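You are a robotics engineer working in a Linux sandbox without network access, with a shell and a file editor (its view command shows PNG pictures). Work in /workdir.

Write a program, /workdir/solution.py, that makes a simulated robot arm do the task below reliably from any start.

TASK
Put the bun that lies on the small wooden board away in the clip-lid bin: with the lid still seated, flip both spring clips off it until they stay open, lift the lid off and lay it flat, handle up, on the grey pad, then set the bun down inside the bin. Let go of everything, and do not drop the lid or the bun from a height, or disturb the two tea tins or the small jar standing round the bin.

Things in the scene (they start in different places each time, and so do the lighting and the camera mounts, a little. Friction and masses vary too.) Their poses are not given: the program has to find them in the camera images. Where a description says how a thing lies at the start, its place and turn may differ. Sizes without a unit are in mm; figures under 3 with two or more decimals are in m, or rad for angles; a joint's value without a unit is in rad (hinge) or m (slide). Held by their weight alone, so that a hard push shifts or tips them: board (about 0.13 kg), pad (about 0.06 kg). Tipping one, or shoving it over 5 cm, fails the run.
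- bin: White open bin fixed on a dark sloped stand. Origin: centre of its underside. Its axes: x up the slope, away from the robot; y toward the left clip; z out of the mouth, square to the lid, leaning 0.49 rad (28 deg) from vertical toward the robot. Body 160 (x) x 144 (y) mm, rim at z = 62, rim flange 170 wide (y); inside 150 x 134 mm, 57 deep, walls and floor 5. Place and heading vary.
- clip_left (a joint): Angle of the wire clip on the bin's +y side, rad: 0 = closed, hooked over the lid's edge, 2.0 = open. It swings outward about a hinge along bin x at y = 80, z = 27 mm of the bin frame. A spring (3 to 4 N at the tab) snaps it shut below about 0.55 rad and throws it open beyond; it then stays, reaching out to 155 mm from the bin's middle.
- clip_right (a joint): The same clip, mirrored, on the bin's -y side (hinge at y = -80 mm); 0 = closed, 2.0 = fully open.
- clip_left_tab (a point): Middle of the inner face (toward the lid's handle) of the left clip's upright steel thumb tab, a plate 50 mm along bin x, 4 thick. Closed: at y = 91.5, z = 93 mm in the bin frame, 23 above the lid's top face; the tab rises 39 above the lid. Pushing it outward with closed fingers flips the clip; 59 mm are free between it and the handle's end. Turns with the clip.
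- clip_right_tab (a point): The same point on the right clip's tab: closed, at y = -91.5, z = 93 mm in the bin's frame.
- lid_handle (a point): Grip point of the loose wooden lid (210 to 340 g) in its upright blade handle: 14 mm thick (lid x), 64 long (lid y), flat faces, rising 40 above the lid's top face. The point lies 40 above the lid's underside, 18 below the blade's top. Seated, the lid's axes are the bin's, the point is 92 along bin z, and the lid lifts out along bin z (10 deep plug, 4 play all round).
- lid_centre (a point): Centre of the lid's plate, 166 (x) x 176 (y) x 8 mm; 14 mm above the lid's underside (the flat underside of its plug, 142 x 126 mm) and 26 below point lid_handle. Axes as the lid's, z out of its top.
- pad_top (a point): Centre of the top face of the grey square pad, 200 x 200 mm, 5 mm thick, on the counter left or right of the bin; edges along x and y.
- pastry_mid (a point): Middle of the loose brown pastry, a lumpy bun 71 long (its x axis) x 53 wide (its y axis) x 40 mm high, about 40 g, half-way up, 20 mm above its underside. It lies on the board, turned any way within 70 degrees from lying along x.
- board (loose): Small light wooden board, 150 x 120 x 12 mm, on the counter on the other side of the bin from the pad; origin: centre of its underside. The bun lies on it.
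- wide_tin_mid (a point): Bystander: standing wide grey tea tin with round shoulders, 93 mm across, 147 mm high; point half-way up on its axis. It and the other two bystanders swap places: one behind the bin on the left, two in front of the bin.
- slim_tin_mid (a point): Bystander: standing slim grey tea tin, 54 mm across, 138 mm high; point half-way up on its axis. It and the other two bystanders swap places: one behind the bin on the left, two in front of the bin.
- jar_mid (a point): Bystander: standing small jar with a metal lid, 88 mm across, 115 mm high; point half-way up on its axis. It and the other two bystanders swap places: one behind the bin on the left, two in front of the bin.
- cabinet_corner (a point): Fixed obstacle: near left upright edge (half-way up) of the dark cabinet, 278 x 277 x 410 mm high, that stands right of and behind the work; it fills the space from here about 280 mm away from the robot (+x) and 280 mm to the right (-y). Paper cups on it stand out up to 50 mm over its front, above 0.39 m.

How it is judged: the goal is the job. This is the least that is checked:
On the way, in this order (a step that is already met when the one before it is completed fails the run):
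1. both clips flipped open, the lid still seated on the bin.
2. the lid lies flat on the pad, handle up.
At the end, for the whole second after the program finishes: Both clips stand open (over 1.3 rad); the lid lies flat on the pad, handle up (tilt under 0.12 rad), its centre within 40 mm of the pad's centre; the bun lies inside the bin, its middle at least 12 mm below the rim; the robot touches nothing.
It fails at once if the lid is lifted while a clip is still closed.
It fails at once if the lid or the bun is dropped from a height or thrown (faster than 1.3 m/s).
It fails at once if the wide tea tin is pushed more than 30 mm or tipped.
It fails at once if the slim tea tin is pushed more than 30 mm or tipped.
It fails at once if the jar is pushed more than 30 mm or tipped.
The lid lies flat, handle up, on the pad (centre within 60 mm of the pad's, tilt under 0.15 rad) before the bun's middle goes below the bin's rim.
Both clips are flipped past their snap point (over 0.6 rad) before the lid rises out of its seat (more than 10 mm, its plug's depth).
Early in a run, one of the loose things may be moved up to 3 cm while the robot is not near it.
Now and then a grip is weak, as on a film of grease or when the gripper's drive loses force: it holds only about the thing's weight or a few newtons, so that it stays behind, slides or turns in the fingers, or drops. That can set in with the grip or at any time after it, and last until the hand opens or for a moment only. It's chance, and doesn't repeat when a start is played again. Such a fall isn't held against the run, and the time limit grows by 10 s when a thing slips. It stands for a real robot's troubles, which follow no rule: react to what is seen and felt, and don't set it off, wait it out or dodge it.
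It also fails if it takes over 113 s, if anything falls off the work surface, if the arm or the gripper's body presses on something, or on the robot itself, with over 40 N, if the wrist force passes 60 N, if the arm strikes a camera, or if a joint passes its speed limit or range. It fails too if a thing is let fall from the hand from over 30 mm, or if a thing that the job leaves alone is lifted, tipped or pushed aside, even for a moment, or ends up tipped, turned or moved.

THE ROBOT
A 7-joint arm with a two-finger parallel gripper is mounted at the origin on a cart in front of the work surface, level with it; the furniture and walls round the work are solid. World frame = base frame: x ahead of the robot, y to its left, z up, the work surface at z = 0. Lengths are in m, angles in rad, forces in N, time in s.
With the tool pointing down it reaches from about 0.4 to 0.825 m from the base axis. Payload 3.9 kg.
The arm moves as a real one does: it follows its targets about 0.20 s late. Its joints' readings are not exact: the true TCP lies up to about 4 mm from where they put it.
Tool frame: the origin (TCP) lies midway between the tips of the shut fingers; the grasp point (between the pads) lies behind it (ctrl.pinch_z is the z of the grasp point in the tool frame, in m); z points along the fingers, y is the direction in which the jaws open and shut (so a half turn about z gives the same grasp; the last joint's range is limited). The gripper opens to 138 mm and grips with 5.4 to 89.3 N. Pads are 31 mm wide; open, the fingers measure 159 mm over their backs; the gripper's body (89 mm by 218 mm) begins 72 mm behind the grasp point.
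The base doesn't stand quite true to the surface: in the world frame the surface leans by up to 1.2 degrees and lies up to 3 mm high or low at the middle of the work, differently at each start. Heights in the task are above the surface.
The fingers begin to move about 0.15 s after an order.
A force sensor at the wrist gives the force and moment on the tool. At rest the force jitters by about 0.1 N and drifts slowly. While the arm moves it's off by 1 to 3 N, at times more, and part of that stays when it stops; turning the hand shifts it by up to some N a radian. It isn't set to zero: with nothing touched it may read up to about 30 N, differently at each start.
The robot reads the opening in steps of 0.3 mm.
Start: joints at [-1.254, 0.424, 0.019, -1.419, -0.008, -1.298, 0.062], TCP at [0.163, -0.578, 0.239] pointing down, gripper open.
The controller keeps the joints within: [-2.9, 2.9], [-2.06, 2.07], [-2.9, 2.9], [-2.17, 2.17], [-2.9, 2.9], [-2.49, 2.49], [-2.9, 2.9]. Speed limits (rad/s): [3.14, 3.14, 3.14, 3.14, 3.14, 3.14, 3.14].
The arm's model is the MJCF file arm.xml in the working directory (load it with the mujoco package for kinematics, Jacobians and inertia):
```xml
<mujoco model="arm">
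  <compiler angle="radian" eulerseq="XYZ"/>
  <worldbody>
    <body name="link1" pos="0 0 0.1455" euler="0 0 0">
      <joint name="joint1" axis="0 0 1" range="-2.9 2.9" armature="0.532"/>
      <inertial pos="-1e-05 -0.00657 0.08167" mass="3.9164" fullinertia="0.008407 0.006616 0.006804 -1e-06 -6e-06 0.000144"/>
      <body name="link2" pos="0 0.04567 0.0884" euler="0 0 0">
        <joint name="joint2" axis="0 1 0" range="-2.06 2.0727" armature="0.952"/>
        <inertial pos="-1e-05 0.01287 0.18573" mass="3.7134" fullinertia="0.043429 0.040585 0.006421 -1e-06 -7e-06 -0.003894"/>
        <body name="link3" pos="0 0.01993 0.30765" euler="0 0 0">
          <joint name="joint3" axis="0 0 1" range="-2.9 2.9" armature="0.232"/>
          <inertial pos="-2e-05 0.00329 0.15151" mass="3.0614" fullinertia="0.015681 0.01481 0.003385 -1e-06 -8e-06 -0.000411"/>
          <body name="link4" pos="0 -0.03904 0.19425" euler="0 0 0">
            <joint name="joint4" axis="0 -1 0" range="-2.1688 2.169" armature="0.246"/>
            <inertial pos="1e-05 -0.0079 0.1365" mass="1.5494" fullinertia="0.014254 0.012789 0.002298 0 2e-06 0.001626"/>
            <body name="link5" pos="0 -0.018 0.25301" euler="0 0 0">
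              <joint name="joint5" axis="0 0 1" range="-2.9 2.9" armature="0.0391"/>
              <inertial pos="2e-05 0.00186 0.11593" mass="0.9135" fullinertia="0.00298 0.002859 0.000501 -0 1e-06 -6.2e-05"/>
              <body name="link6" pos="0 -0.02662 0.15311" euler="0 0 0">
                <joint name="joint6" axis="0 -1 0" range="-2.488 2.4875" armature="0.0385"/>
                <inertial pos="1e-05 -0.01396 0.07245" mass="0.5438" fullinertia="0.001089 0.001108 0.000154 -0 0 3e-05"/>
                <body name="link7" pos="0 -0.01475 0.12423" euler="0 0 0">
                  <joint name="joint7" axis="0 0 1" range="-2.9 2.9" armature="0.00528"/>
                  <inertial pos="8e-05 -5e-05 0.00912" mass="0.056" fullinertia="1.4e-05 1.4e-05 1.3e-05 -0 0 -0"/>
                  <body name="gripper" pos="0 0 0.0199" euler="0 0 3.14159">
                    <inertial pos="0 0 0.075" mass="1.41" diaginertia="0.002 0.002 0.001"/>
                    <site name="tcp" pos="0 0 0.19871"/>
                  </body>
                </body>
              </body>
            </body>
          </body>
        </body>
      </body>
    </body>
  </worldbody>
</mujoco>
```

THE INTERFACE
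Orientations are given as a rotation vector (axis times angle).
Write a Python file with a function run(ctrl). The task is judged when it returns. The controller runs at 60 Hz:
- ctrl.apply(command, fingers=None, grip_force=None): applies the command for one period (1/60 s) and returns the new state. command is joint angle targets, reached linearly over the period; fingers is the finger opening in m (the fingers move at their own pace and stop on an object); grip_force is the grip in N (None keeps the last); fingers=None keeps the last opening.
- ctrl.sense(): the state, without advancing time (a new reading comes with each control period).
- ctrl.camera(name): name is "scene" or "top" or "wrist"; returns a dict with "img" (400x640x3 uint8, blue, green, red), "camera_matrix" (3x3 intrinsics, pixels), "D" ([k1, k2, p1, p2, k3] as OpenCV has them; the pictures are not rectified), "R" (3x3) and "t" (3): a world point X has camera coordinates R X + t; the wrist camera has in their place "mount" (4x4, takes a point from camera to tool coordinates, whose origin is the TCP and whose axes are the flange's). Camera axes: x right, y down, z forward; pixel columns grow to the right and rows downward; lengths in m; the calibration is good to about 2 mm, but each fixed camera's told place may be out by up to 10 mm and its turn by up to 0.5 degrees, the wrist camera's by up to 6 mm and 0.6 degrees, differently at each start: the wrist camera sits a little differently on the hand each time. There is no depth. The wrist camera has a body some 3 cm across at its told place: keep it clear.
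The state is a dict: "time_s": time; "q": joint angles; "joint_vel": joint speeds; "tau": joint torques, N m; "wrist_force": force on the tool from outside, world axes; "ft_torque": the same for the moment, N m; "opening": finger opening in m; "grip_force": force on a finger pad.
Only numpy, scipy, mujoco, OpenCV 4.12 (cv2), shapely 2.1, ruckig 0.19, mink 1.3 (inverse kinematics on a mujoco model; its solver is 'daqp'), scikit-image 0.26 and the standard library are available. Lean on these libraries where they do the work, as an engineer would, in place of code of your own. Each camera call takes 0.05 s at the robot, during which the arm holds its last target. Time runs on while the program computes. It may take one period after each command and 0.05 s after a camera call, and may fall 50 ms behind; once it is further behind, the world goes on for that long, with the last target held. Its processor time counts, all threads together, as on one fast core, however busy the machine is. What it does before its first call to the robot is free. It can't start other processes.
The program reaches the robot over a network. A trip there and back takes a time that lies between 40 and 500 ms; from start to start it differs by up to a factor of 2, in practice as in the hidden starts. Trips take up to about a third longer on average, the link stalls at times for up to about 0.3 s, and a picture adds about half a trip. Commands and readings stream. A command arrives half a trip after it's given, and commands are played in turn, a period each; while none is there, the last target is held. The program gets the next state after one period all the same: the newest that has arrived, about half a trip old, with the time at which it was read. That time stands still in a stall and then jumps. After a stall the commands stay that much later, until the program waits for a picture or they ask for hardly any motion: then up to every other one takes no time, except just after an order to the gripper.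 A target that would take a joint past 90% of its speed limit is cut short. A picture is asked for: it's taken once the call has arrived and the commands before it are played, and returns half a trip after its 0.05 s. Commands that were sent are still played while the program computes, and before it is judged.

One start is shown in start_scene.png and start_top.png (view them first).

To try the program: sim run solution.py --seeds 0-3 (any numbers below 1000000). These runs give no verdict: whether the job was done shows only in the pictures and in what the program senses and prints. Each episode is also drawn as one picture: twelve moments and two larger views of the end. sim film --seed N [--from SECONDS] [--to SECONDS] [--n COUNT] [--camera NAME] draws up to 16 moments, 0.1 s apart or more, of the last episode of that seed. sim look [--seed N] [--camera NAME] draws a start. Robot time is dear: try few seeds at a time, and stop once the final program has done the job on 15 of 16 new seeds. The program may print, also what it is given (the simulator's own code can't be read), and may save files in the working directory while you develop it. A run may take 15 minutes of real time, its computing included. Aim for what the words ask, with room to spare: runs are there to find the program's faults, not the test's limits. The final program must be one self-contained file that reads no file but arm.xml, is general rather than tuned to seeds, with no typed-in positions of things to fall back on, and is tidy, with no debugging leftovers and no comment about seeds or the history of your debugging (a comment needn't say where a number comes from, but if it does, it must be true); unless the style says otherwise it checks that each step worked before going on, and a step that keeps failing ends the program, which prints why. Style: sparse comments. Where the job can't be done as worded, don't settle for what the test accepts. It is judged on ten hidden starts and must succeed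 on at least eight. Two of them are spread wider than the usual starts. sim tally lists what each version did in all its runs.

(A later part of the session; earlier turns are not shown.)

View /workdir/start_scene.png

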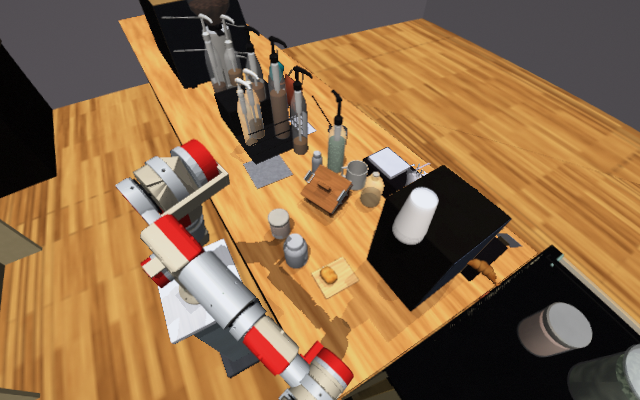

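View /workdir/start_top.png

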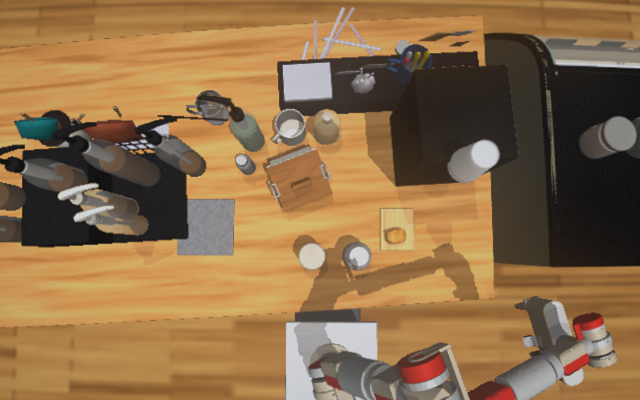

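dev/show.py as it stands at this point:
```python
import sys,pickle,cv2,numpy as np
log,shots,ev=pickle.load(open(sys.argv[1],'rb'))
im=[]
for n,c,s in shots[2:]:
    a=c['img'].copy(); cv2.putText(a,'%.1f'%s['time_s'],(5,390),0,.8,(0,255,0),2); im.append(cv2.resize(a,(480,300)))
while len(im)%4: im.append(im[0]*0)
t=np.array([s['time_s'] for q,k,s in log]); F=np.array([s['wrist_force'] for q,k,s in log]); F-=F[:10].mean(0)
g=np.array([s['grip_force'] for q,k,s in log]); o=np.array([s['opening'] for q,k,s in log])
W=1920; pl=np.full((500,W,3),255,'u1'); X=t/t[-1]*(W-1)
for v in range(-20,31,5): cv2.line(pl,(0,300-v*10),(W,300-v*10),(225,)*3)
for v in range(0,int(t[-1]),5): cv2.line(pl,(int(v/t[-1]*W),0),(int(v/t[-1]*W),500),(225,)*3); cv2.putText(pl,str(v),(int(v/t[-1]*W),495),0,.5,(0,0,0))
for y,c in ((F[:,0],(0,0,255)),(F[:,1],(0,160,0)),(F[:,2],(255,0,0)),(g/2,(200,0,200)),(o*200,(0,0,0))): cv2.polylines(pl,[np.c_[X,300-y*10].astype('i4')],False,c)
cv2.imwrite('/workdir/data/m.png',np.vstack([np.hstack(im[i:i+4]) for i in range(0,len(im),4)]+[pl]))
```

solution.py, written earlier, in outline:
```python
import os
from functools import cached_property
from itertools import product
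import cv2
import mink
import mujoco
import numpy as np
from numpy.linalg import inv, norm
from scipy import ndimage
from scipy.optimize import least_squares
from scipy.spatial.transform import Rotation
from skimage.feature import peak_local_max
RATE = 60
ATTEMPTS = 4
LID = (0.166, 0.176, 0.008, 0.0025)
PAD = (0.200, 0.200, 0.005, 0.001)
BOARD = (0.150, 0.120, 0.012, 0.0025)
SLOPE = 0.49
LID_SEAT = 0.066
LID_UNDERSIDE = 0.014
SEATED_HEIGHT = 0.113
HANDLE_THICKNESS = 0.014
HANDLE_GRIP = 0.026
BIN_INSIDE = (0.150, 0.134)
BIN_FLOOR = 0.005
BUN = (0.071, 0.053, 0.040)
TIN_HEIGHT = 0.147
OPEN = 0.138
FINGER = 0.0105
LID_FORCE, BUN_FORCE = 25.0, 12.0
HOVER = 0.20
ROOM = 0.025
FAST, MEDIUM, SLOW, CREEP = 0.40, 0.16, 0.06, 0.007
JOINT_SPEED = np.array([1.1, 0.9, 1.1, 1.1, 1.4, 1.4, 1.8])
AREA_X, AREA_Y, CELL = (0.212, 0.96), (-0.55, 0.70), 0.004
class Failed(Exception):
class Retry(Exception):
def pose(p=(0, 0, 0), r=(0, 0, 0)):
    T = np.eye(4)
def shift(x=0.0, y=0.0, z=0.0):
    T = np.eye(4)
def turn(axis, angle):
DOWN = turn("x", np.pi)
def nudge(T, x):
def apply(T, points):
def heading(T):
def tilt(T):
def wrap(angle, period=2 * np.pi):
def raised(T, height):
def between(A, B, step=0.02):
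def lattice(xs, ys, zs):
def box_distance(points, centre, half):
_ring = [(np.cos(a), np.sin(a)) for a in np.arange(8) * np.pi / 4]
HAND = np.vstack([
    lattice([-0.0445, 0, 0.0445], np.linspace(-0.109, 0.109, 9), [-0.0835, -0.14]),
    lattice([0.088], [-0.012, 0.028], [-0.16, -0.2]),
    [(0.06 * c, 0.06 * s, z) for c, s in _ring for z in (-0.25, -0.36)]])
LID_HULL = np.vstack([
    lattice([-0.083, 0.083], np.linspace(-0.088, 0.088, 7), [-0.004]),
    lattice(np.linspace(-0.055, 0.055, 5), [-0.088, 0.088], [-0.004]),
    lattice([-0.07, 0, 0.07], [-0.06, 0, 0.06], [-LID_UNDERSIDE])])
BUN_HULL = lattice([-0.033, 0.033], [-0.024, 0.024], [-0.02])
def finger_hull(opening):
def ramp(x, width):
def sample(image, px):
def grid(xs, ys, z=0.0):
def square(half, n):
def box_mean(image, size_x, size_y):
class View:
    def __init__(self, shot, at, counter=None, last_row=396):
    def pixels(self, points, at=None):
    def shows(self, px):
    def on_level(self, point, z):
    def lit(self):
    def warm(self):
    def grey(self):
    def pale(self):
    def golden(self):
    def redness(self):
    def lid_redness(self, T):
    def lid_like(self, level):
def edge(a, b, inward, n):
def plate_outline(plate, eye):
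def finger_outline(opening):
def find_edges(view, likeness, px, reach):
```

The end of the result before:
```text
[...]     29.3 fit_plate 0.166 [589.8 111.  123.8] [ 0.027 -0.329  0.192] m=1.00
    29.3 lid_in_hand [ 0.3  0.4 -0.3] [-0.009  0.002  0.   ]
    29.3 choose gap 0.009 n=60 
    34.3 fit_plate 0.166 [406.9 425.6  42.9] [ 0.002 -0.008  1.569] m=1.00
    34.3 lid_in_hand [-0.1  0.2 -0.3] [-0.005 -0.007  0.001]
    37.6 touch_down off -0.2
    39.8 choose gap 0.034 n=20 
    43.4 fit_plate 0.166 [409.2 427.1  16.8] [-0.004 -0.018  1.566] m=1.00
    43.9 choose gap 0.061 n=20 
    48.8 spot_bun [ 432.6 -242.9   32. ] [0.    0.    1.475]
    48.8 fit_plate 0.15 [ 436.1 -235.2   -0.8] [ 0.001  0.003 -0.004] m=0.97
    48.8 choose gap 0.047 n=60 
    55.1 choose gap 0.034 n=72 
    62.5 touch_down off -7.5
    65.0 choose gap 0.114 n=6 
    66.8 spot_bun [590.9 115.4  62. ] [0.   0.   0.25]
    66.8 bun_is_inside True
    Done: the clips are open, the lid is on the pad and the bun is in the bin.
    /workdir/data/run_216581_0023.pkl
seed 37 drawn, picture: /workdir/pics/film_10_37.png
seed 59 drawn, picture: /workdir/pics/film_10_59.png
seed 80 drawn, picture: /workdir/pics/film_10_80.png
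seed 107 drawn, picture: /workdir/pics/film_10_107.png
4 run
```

```bash
cd /workdir; cat > dev/pk.py <<'E'
import sys,pickle,numpy as np
np.set_printoptions(precision=1,suppress=True,linewidth=170)
for f in sys.argv[1:]:
    log,shots,ev=pickle.load(open(f,'rb'))
    t=np.array([s['time_s'] for q,k,s in log]); F=np.array([s['wrist_force'] for q,k,s in log]); F-=F[:10].mean(0)
    from scipy.ndimage import uniform_filter1d,label
    n=np.linalg.norm(uniform_filter1d(F,3,axis=0),axis=1); l,k=label(n>8); print(f)
    for i in range(1,k+1):
        j=np.where(l==i)[0]; m=j[n[j].argmax()]; print('  %.2f-%.2f'%(t[j[0]],t[j[-1]]),F[m],'open %.4f grip %.1f'%(log[m][2]['opening'],log[m][2]['grip_force']),[e for e in ev if e[0]<=t[m]][-1][1])
E
python dev/pk.py data/run_2165*; python dev/show.py data/run_216579_0027.pkl
```

View /workdir/data/m.png

```text
data/run_216576_0647.pkl
  34.92-35.25 [ 0.2  0.2 10.2] open 0.0140 grip 25.0 touch_down
  54.92-56.01 [-11.2   4.1  16.1] open 0.0647 grip 9.9 touch_down
data/run_216579_0027.pkl
  34.99-35.51 [-1.   5.3 27.8] open 0.0140 grip 25.0 touch_down
  56.23-57.57 [-18.9  11.6  34.4] open 0.0647 grip 19.3 touch_down
data/run_216581_0023.pkl
  37.62-38.32 [-3.8 -2.6 20.8] open 0.0140 grip 25.0 touch_down
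  62.49-63.77 [-18.6   6.1  25.5] open 0.0647 grip 15.4 touch_down
data/run_216583_0379.pkl
  38.70-39.08 [-1.7 -0.1 13.3] open 0.0140 grip 25.0 touch_down
```

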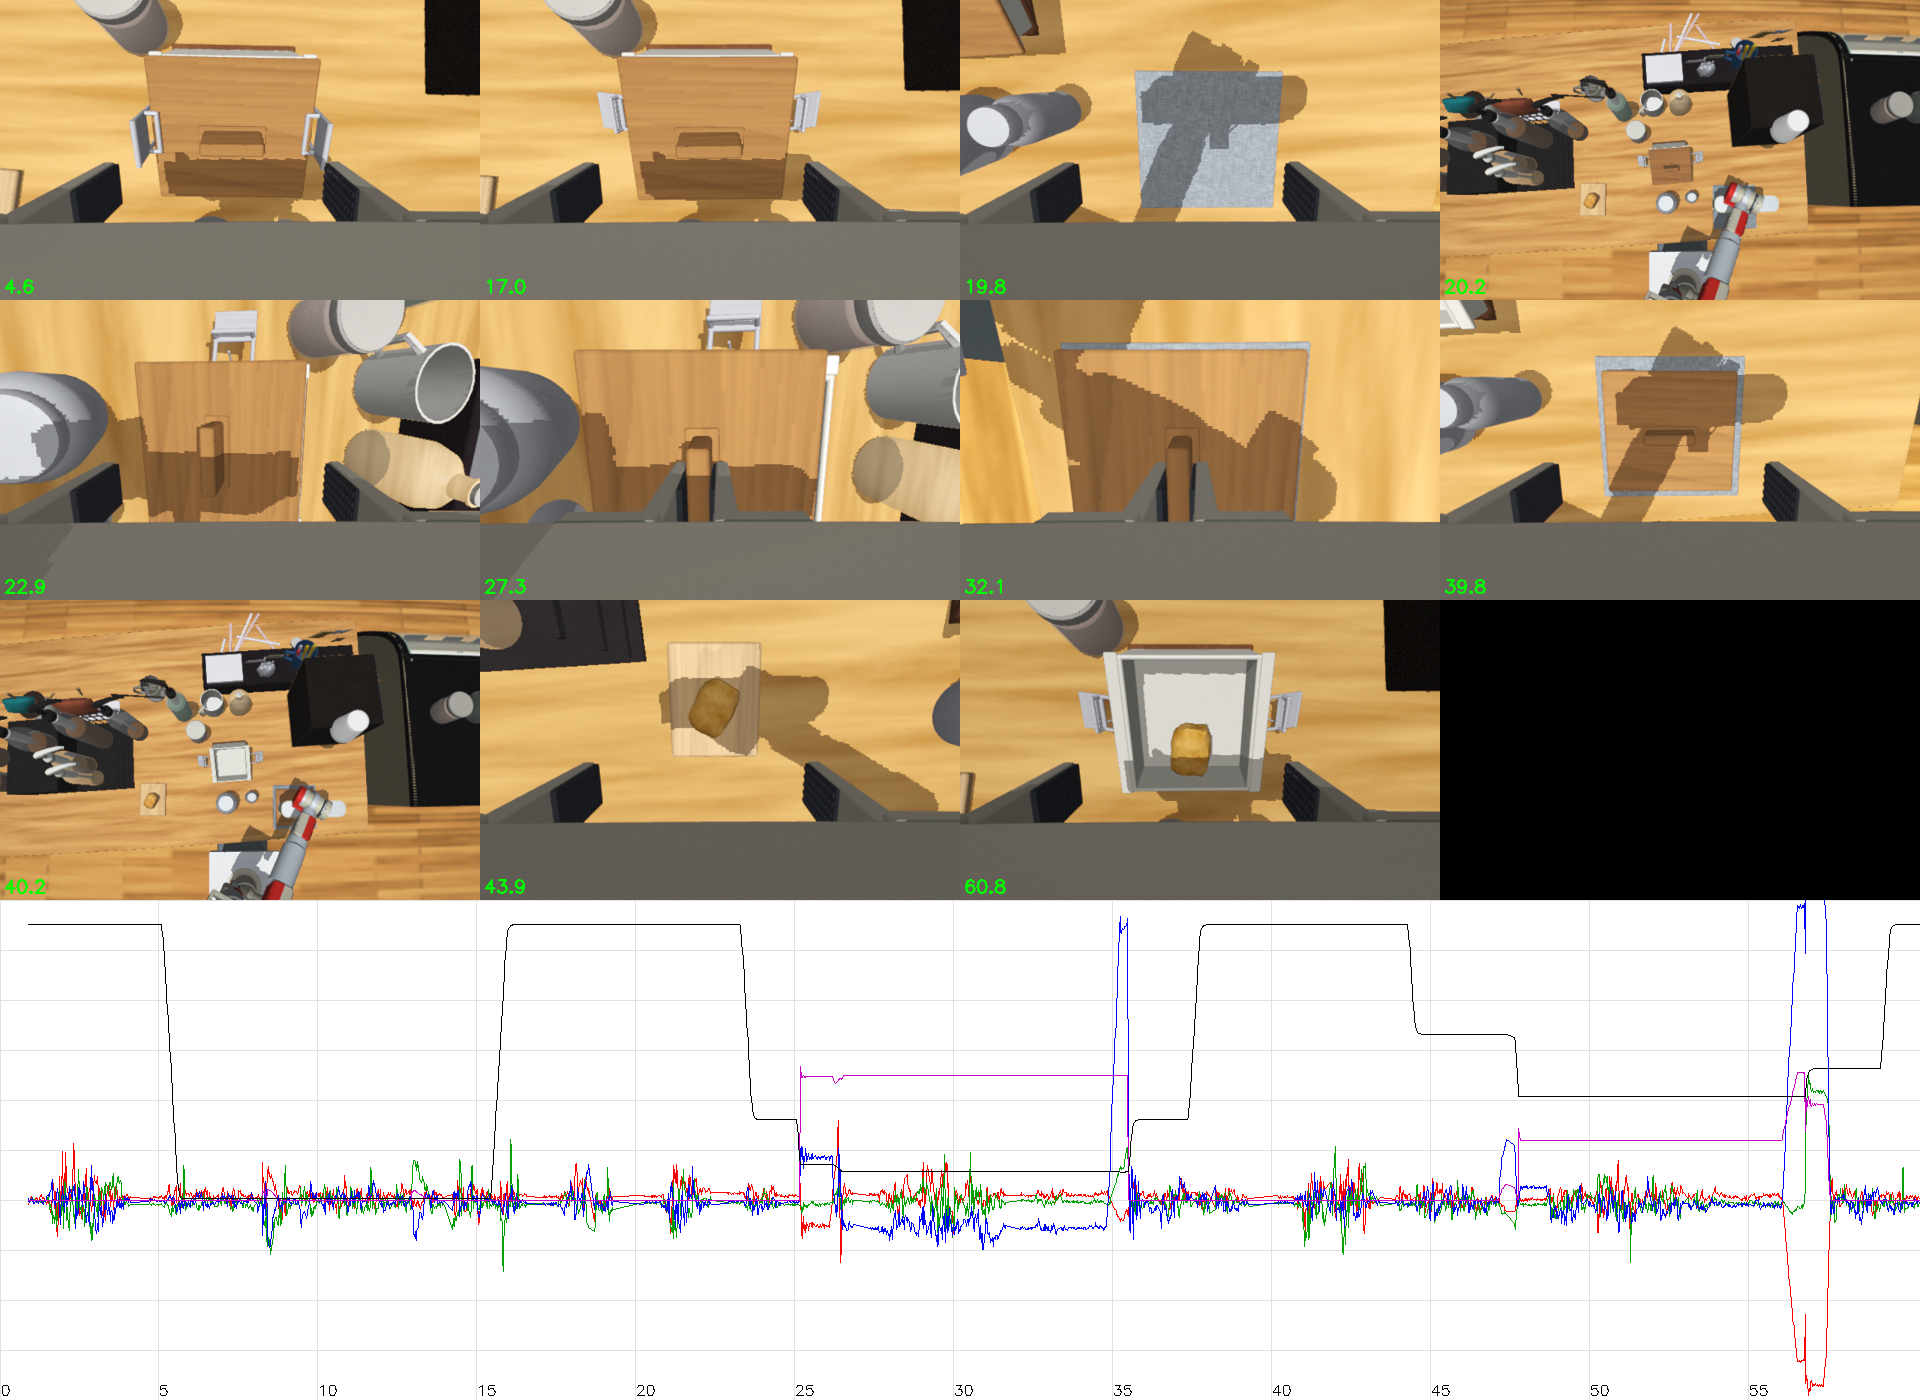

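```bash
cd /workdir; python - <<'E'
import sys,pickle,glob; sys.path.insert(0,'.')
from solution import *
np.set_printoptions(precision=2,suppress=True,linewidth=150)
class C:
    def sense(s): return {'q':np.zeros(7)}
a=Arm(C()); ims=[]
for f in sorted(glob.glob('data/run_*')):
    log,shots,ev=pickle.load(open(f,'rb')); n,c,s=shots[-2]; m,_=fit_mount(shots[1][1],.1375)
    V=View(c,a.fk(s['q'])@m); H=a.fk(s['q']); b=spot_bun(V,np.r_[H[:2,3],.03])
    around = b[:3, 3] + grid(*[np.arange(-0.14, 0.141, CELL)] * 2, -BUN[2] / 2); pale = sample(V.pale, V.pixels(around))
    cover = box_mean(pale, *BOARD[:2]) - 0.5 * box_mean(pale, BOARD[0] + 0.03, BOARD[1] + 0.03); ce = around[np.unravel_index(cover.argmax(), cover.shape)]
    for pl in (BOARD,(.15,.12,.012,.005),(.148,.12,.012,.0025),(.15,.118,.012,.0025)):
        T,q=fit_plate(pl,[(V,V.pale)],shift(*ce[:2],.006),(0.02, 0.02, 0.03, 0.01, 0.01, 0.1),16); print(pl,T[:3,3]*1e3,round(q,2))
    T,q=fit_plate(BOARD,[(V,V.pale)],shift(*ce[:2],.006),(0.02, 0.02, 0.03, 0.01, 0.01, 0.1),16)
    im=cv2.resize(c['img'],None,fx=5,fy=5,interpolation=cv2.INTER_CUBIC)
    for p in V.pixels(apply(T,plate_outline(BOARD,(inv(T)@V.at)[:3,3])))[::2,0]: cv2.circle(im,tuple(np.int32(p*5+2)),1,(255,0,0),-1)
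    u,v=np.int32(V.pixels(T[:3,3])*5); ims.append(im[v-420:v+420,u-320:u+320])
    if '0027' in f:
        F0=log[0][2]['wrist_force']
        for q,k,s in log:
            if 34.7<s['time_s']<35.6 or 47.0<s['time_s']<47.9: print('%.3f cmd %.2f z %.2f'%(s['time_s'],a.fk(q)[2,3]*1e3,a.fk(s['q'])[2,3]*1e3),s['wrist_force']-F0,'%.1f %.1f'%(s['grip_force'],s['opening']*1e3),k or '') if len(k) or hash(s['time_s'])%3==0 else 0
        print(a.fk([s for q,k,s in log if s['time_s']>47.6][0]['q']))
cv2.imwrite('data/m.png',np.hstack(ims[:3]))
E
```

View /workdir/data/m.png

```text
(0.15, 0.12, 0.012, 0.0025) [ 421.58 -395.15    5.05] 0.93
(0.15, 0.12, 0.012, 0.005) [ 421.62 -395.14    7.23] 0.93
(0.148, 0.12, 0.012, 0.0025) [ 422.25 -394.92    8.56] 0.84
(0.15, 0.118, 0.012, 0.0025) [ 421.95 -395.19    8.3 ] 0.92
(0.15, 0.12, 0.012, 0.0025) [ 455.1  -277.45    1.75] 0.99
(0.15, 0.12, 0.012, 0.005) [ 455.2  -277.44    3.99] 1.0
(0.148, 0.12, 0.012, 0.0025) [ 456.05 -277.54    5.18] 0.99
(0.15, 0.118, 0.012, 0.0025) [ 455.43 -277.51    4.54] 0.97
(0.15, 0.12, 0.012, 0.0025) [386.56 423.19   2.76] 1.0
(0.15, 0.12, 0.012, 0.005) [386.6  423.16   4.81] 0.98
(0.148, 0.12, 0.012, 0.0025) [386.82 423.04   5.6 ] 0.98
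(0.15, 0.118, 0.012, 0.0025) [386.48 423.32   4.08] 0.85
34.933 cmd 20.51 z 23.74 [ 0.5  -0.27  2.7 ] 24.9 14.0 
34.933 cmd 20.73 z 23.74 [ 0.5  -0.27  2.7 ] 24.9 14.0 
34.958 cmd 22.06 z 23.71 [0.27 0.24 5.66] 24.9 14.0 
34.975 cmd 22.91 z 23.69 [0.19 0.42 7.7 ] 24.9 14.0 
34.992 cmd 23.50 z 23.68 [0.11 0.49 8.68] 24.9 14.0 
35.058 cmd 23.86 z 23.66 [-0.56  1.39 14.22] 24.9 14.0 
35.075 cmd 23.87 z 23.65 [-0.6   1.43 15.29] 24.9 14.0 
35.092 cmd 23.87 z 23.64 [-0.64  1.6  16.74] 24.9 14.0 {'fingers': 0.04, 'grip_force': None}
35.125 cmd 23.87 z 23.63 [-0.77  1.91 17.45] 25.0 14.0 
35.142 cmd 23.87 z 23.62 [-1.13  2.2  19.09] 25.0 14.0 
35.158 cmd 23.87 z 23.61 [-1.11  2.34 21.05] 25.0 14.0 
35.175 cmd 23.87 z 23.61 [-1.32  2.63 22.59] 25.0 14.0 
35.192 cmd 23.87 z 23.60 [-1.37  2.52 23.85] 25.0 14.0 
35.433 cmd 23.87 z 23.58 [-0.85  4.67 27.2 ] 25.0 14.0 
35.458 cmd 23.87 z 23.58 [-0.64  5.17 27.56] 25.0 14.0 
35.475 cmd 23.87 z 23.58 [-0.71  5.38 27.65] 25.0 14.0 
35.492 cmd 23.87 z 23.57 [-0.91  5.34 28.  ] 25.0 14.0 
35.508 cmd 23.87 z 23.44 [-1.32  3.    8.03] 0.2 14.3 
35.550 cmd 23.87 z 21.74 [ 0.59  0.09 -2.94] 0.0 19.8 
35.567 cmd 23.87 z 21.86 [ 1.19  0.62 -3.33] 0.0 23.1 
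47.058 cmd 19.18 z 22.07 [ 0.26 -0.58 -0.32] 0.0 82.9 
47.075 cmd 19.18 z 21.70 [ 0.41 -0.28 -0.45] 0.0 82.9 
47.092 cmd 19.18 z 21.37 [ 0.29 -0.47 -0.33] 0.0 82.9 
47.108 cmd 19.18 z 21.08 [ 0.21 -0.12  0.1 ] 0.0 82.9 
47.125 cmd 19.18 z 20.83 [ 0.2  -0.03 -0.26] 0.0 82.9 
47.133 cmd 19.18 z 20.72 [ 0.33 -0.17 -0.22] 0.0 82.9 
47.142 cmd 19.18 z 20.62 [ 0.12  0.06 -0.41] 0.0 82.9 
47.158 cmd 19.18 z 20.44 [ 0.33 -0.41 -0.35] 0.0 82.9 
47.175 cmd 19.18 z 20.28 [ 0.33 -0.23  0.53] 0.4 82.9 
47.192 cmd 19.18 z 20.20 [ 0.01 -0.43  2.04] 1.3 82.9 
47.208 cmd 19.18 z 20.20 [-0.05 -0.67  2.33] 1.2 82.9 {'fingers': 0.0, 'grip_force': None}
47.850 cmd 19.18 z 19.19 [ 0.33 -0.38  1.23] 11.9 51.7 
47.867 cmd 19.18 z 19.19 [ 0.17 -0.39  1.17] 11.9 51.7 
47.883 cmd 19.18 z 19.19 [ 0.2  -0.33  1.02] 11.9 51.7 
[[ 0.88 -0.46  0.07  0.38]
 [-0.47 -0.87  0.13  0.43]
 [-0.   -0.15 -0.99  0.02]
 [ 0.    0.    0.    1.  ]]
(0.15, 0.12, 0.012, 0.0025) [ 436.19 -235.3    -0.23] 0.97
(0.15, 0.12, 0.012, 0.005) [ 436.21 -235.31    1.95] 0.97
(0.148, 0.12, 0.012, 0.0025) [ 436.89 -235.32    2.12] 0.97
(0.15, 0.118, 0.012, 0.0025) [ 436.31 -235.26    2.8 ] 0.97
(0.15, 0.12, 0.012, 0.0025) [319.76 364.6   -5.44] 0.95
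(0.15, 0.12, 0.012, 0.005) [319.82 364.61  -3.2 ] 0.95
(0.148, 0.12, 0.012, 0.0025) [320.33 364.68  -2.42] 0.88
(0.15, 0.118, 0.012, 0.0025) [319.98 364.67  -2.91] 0.98
```

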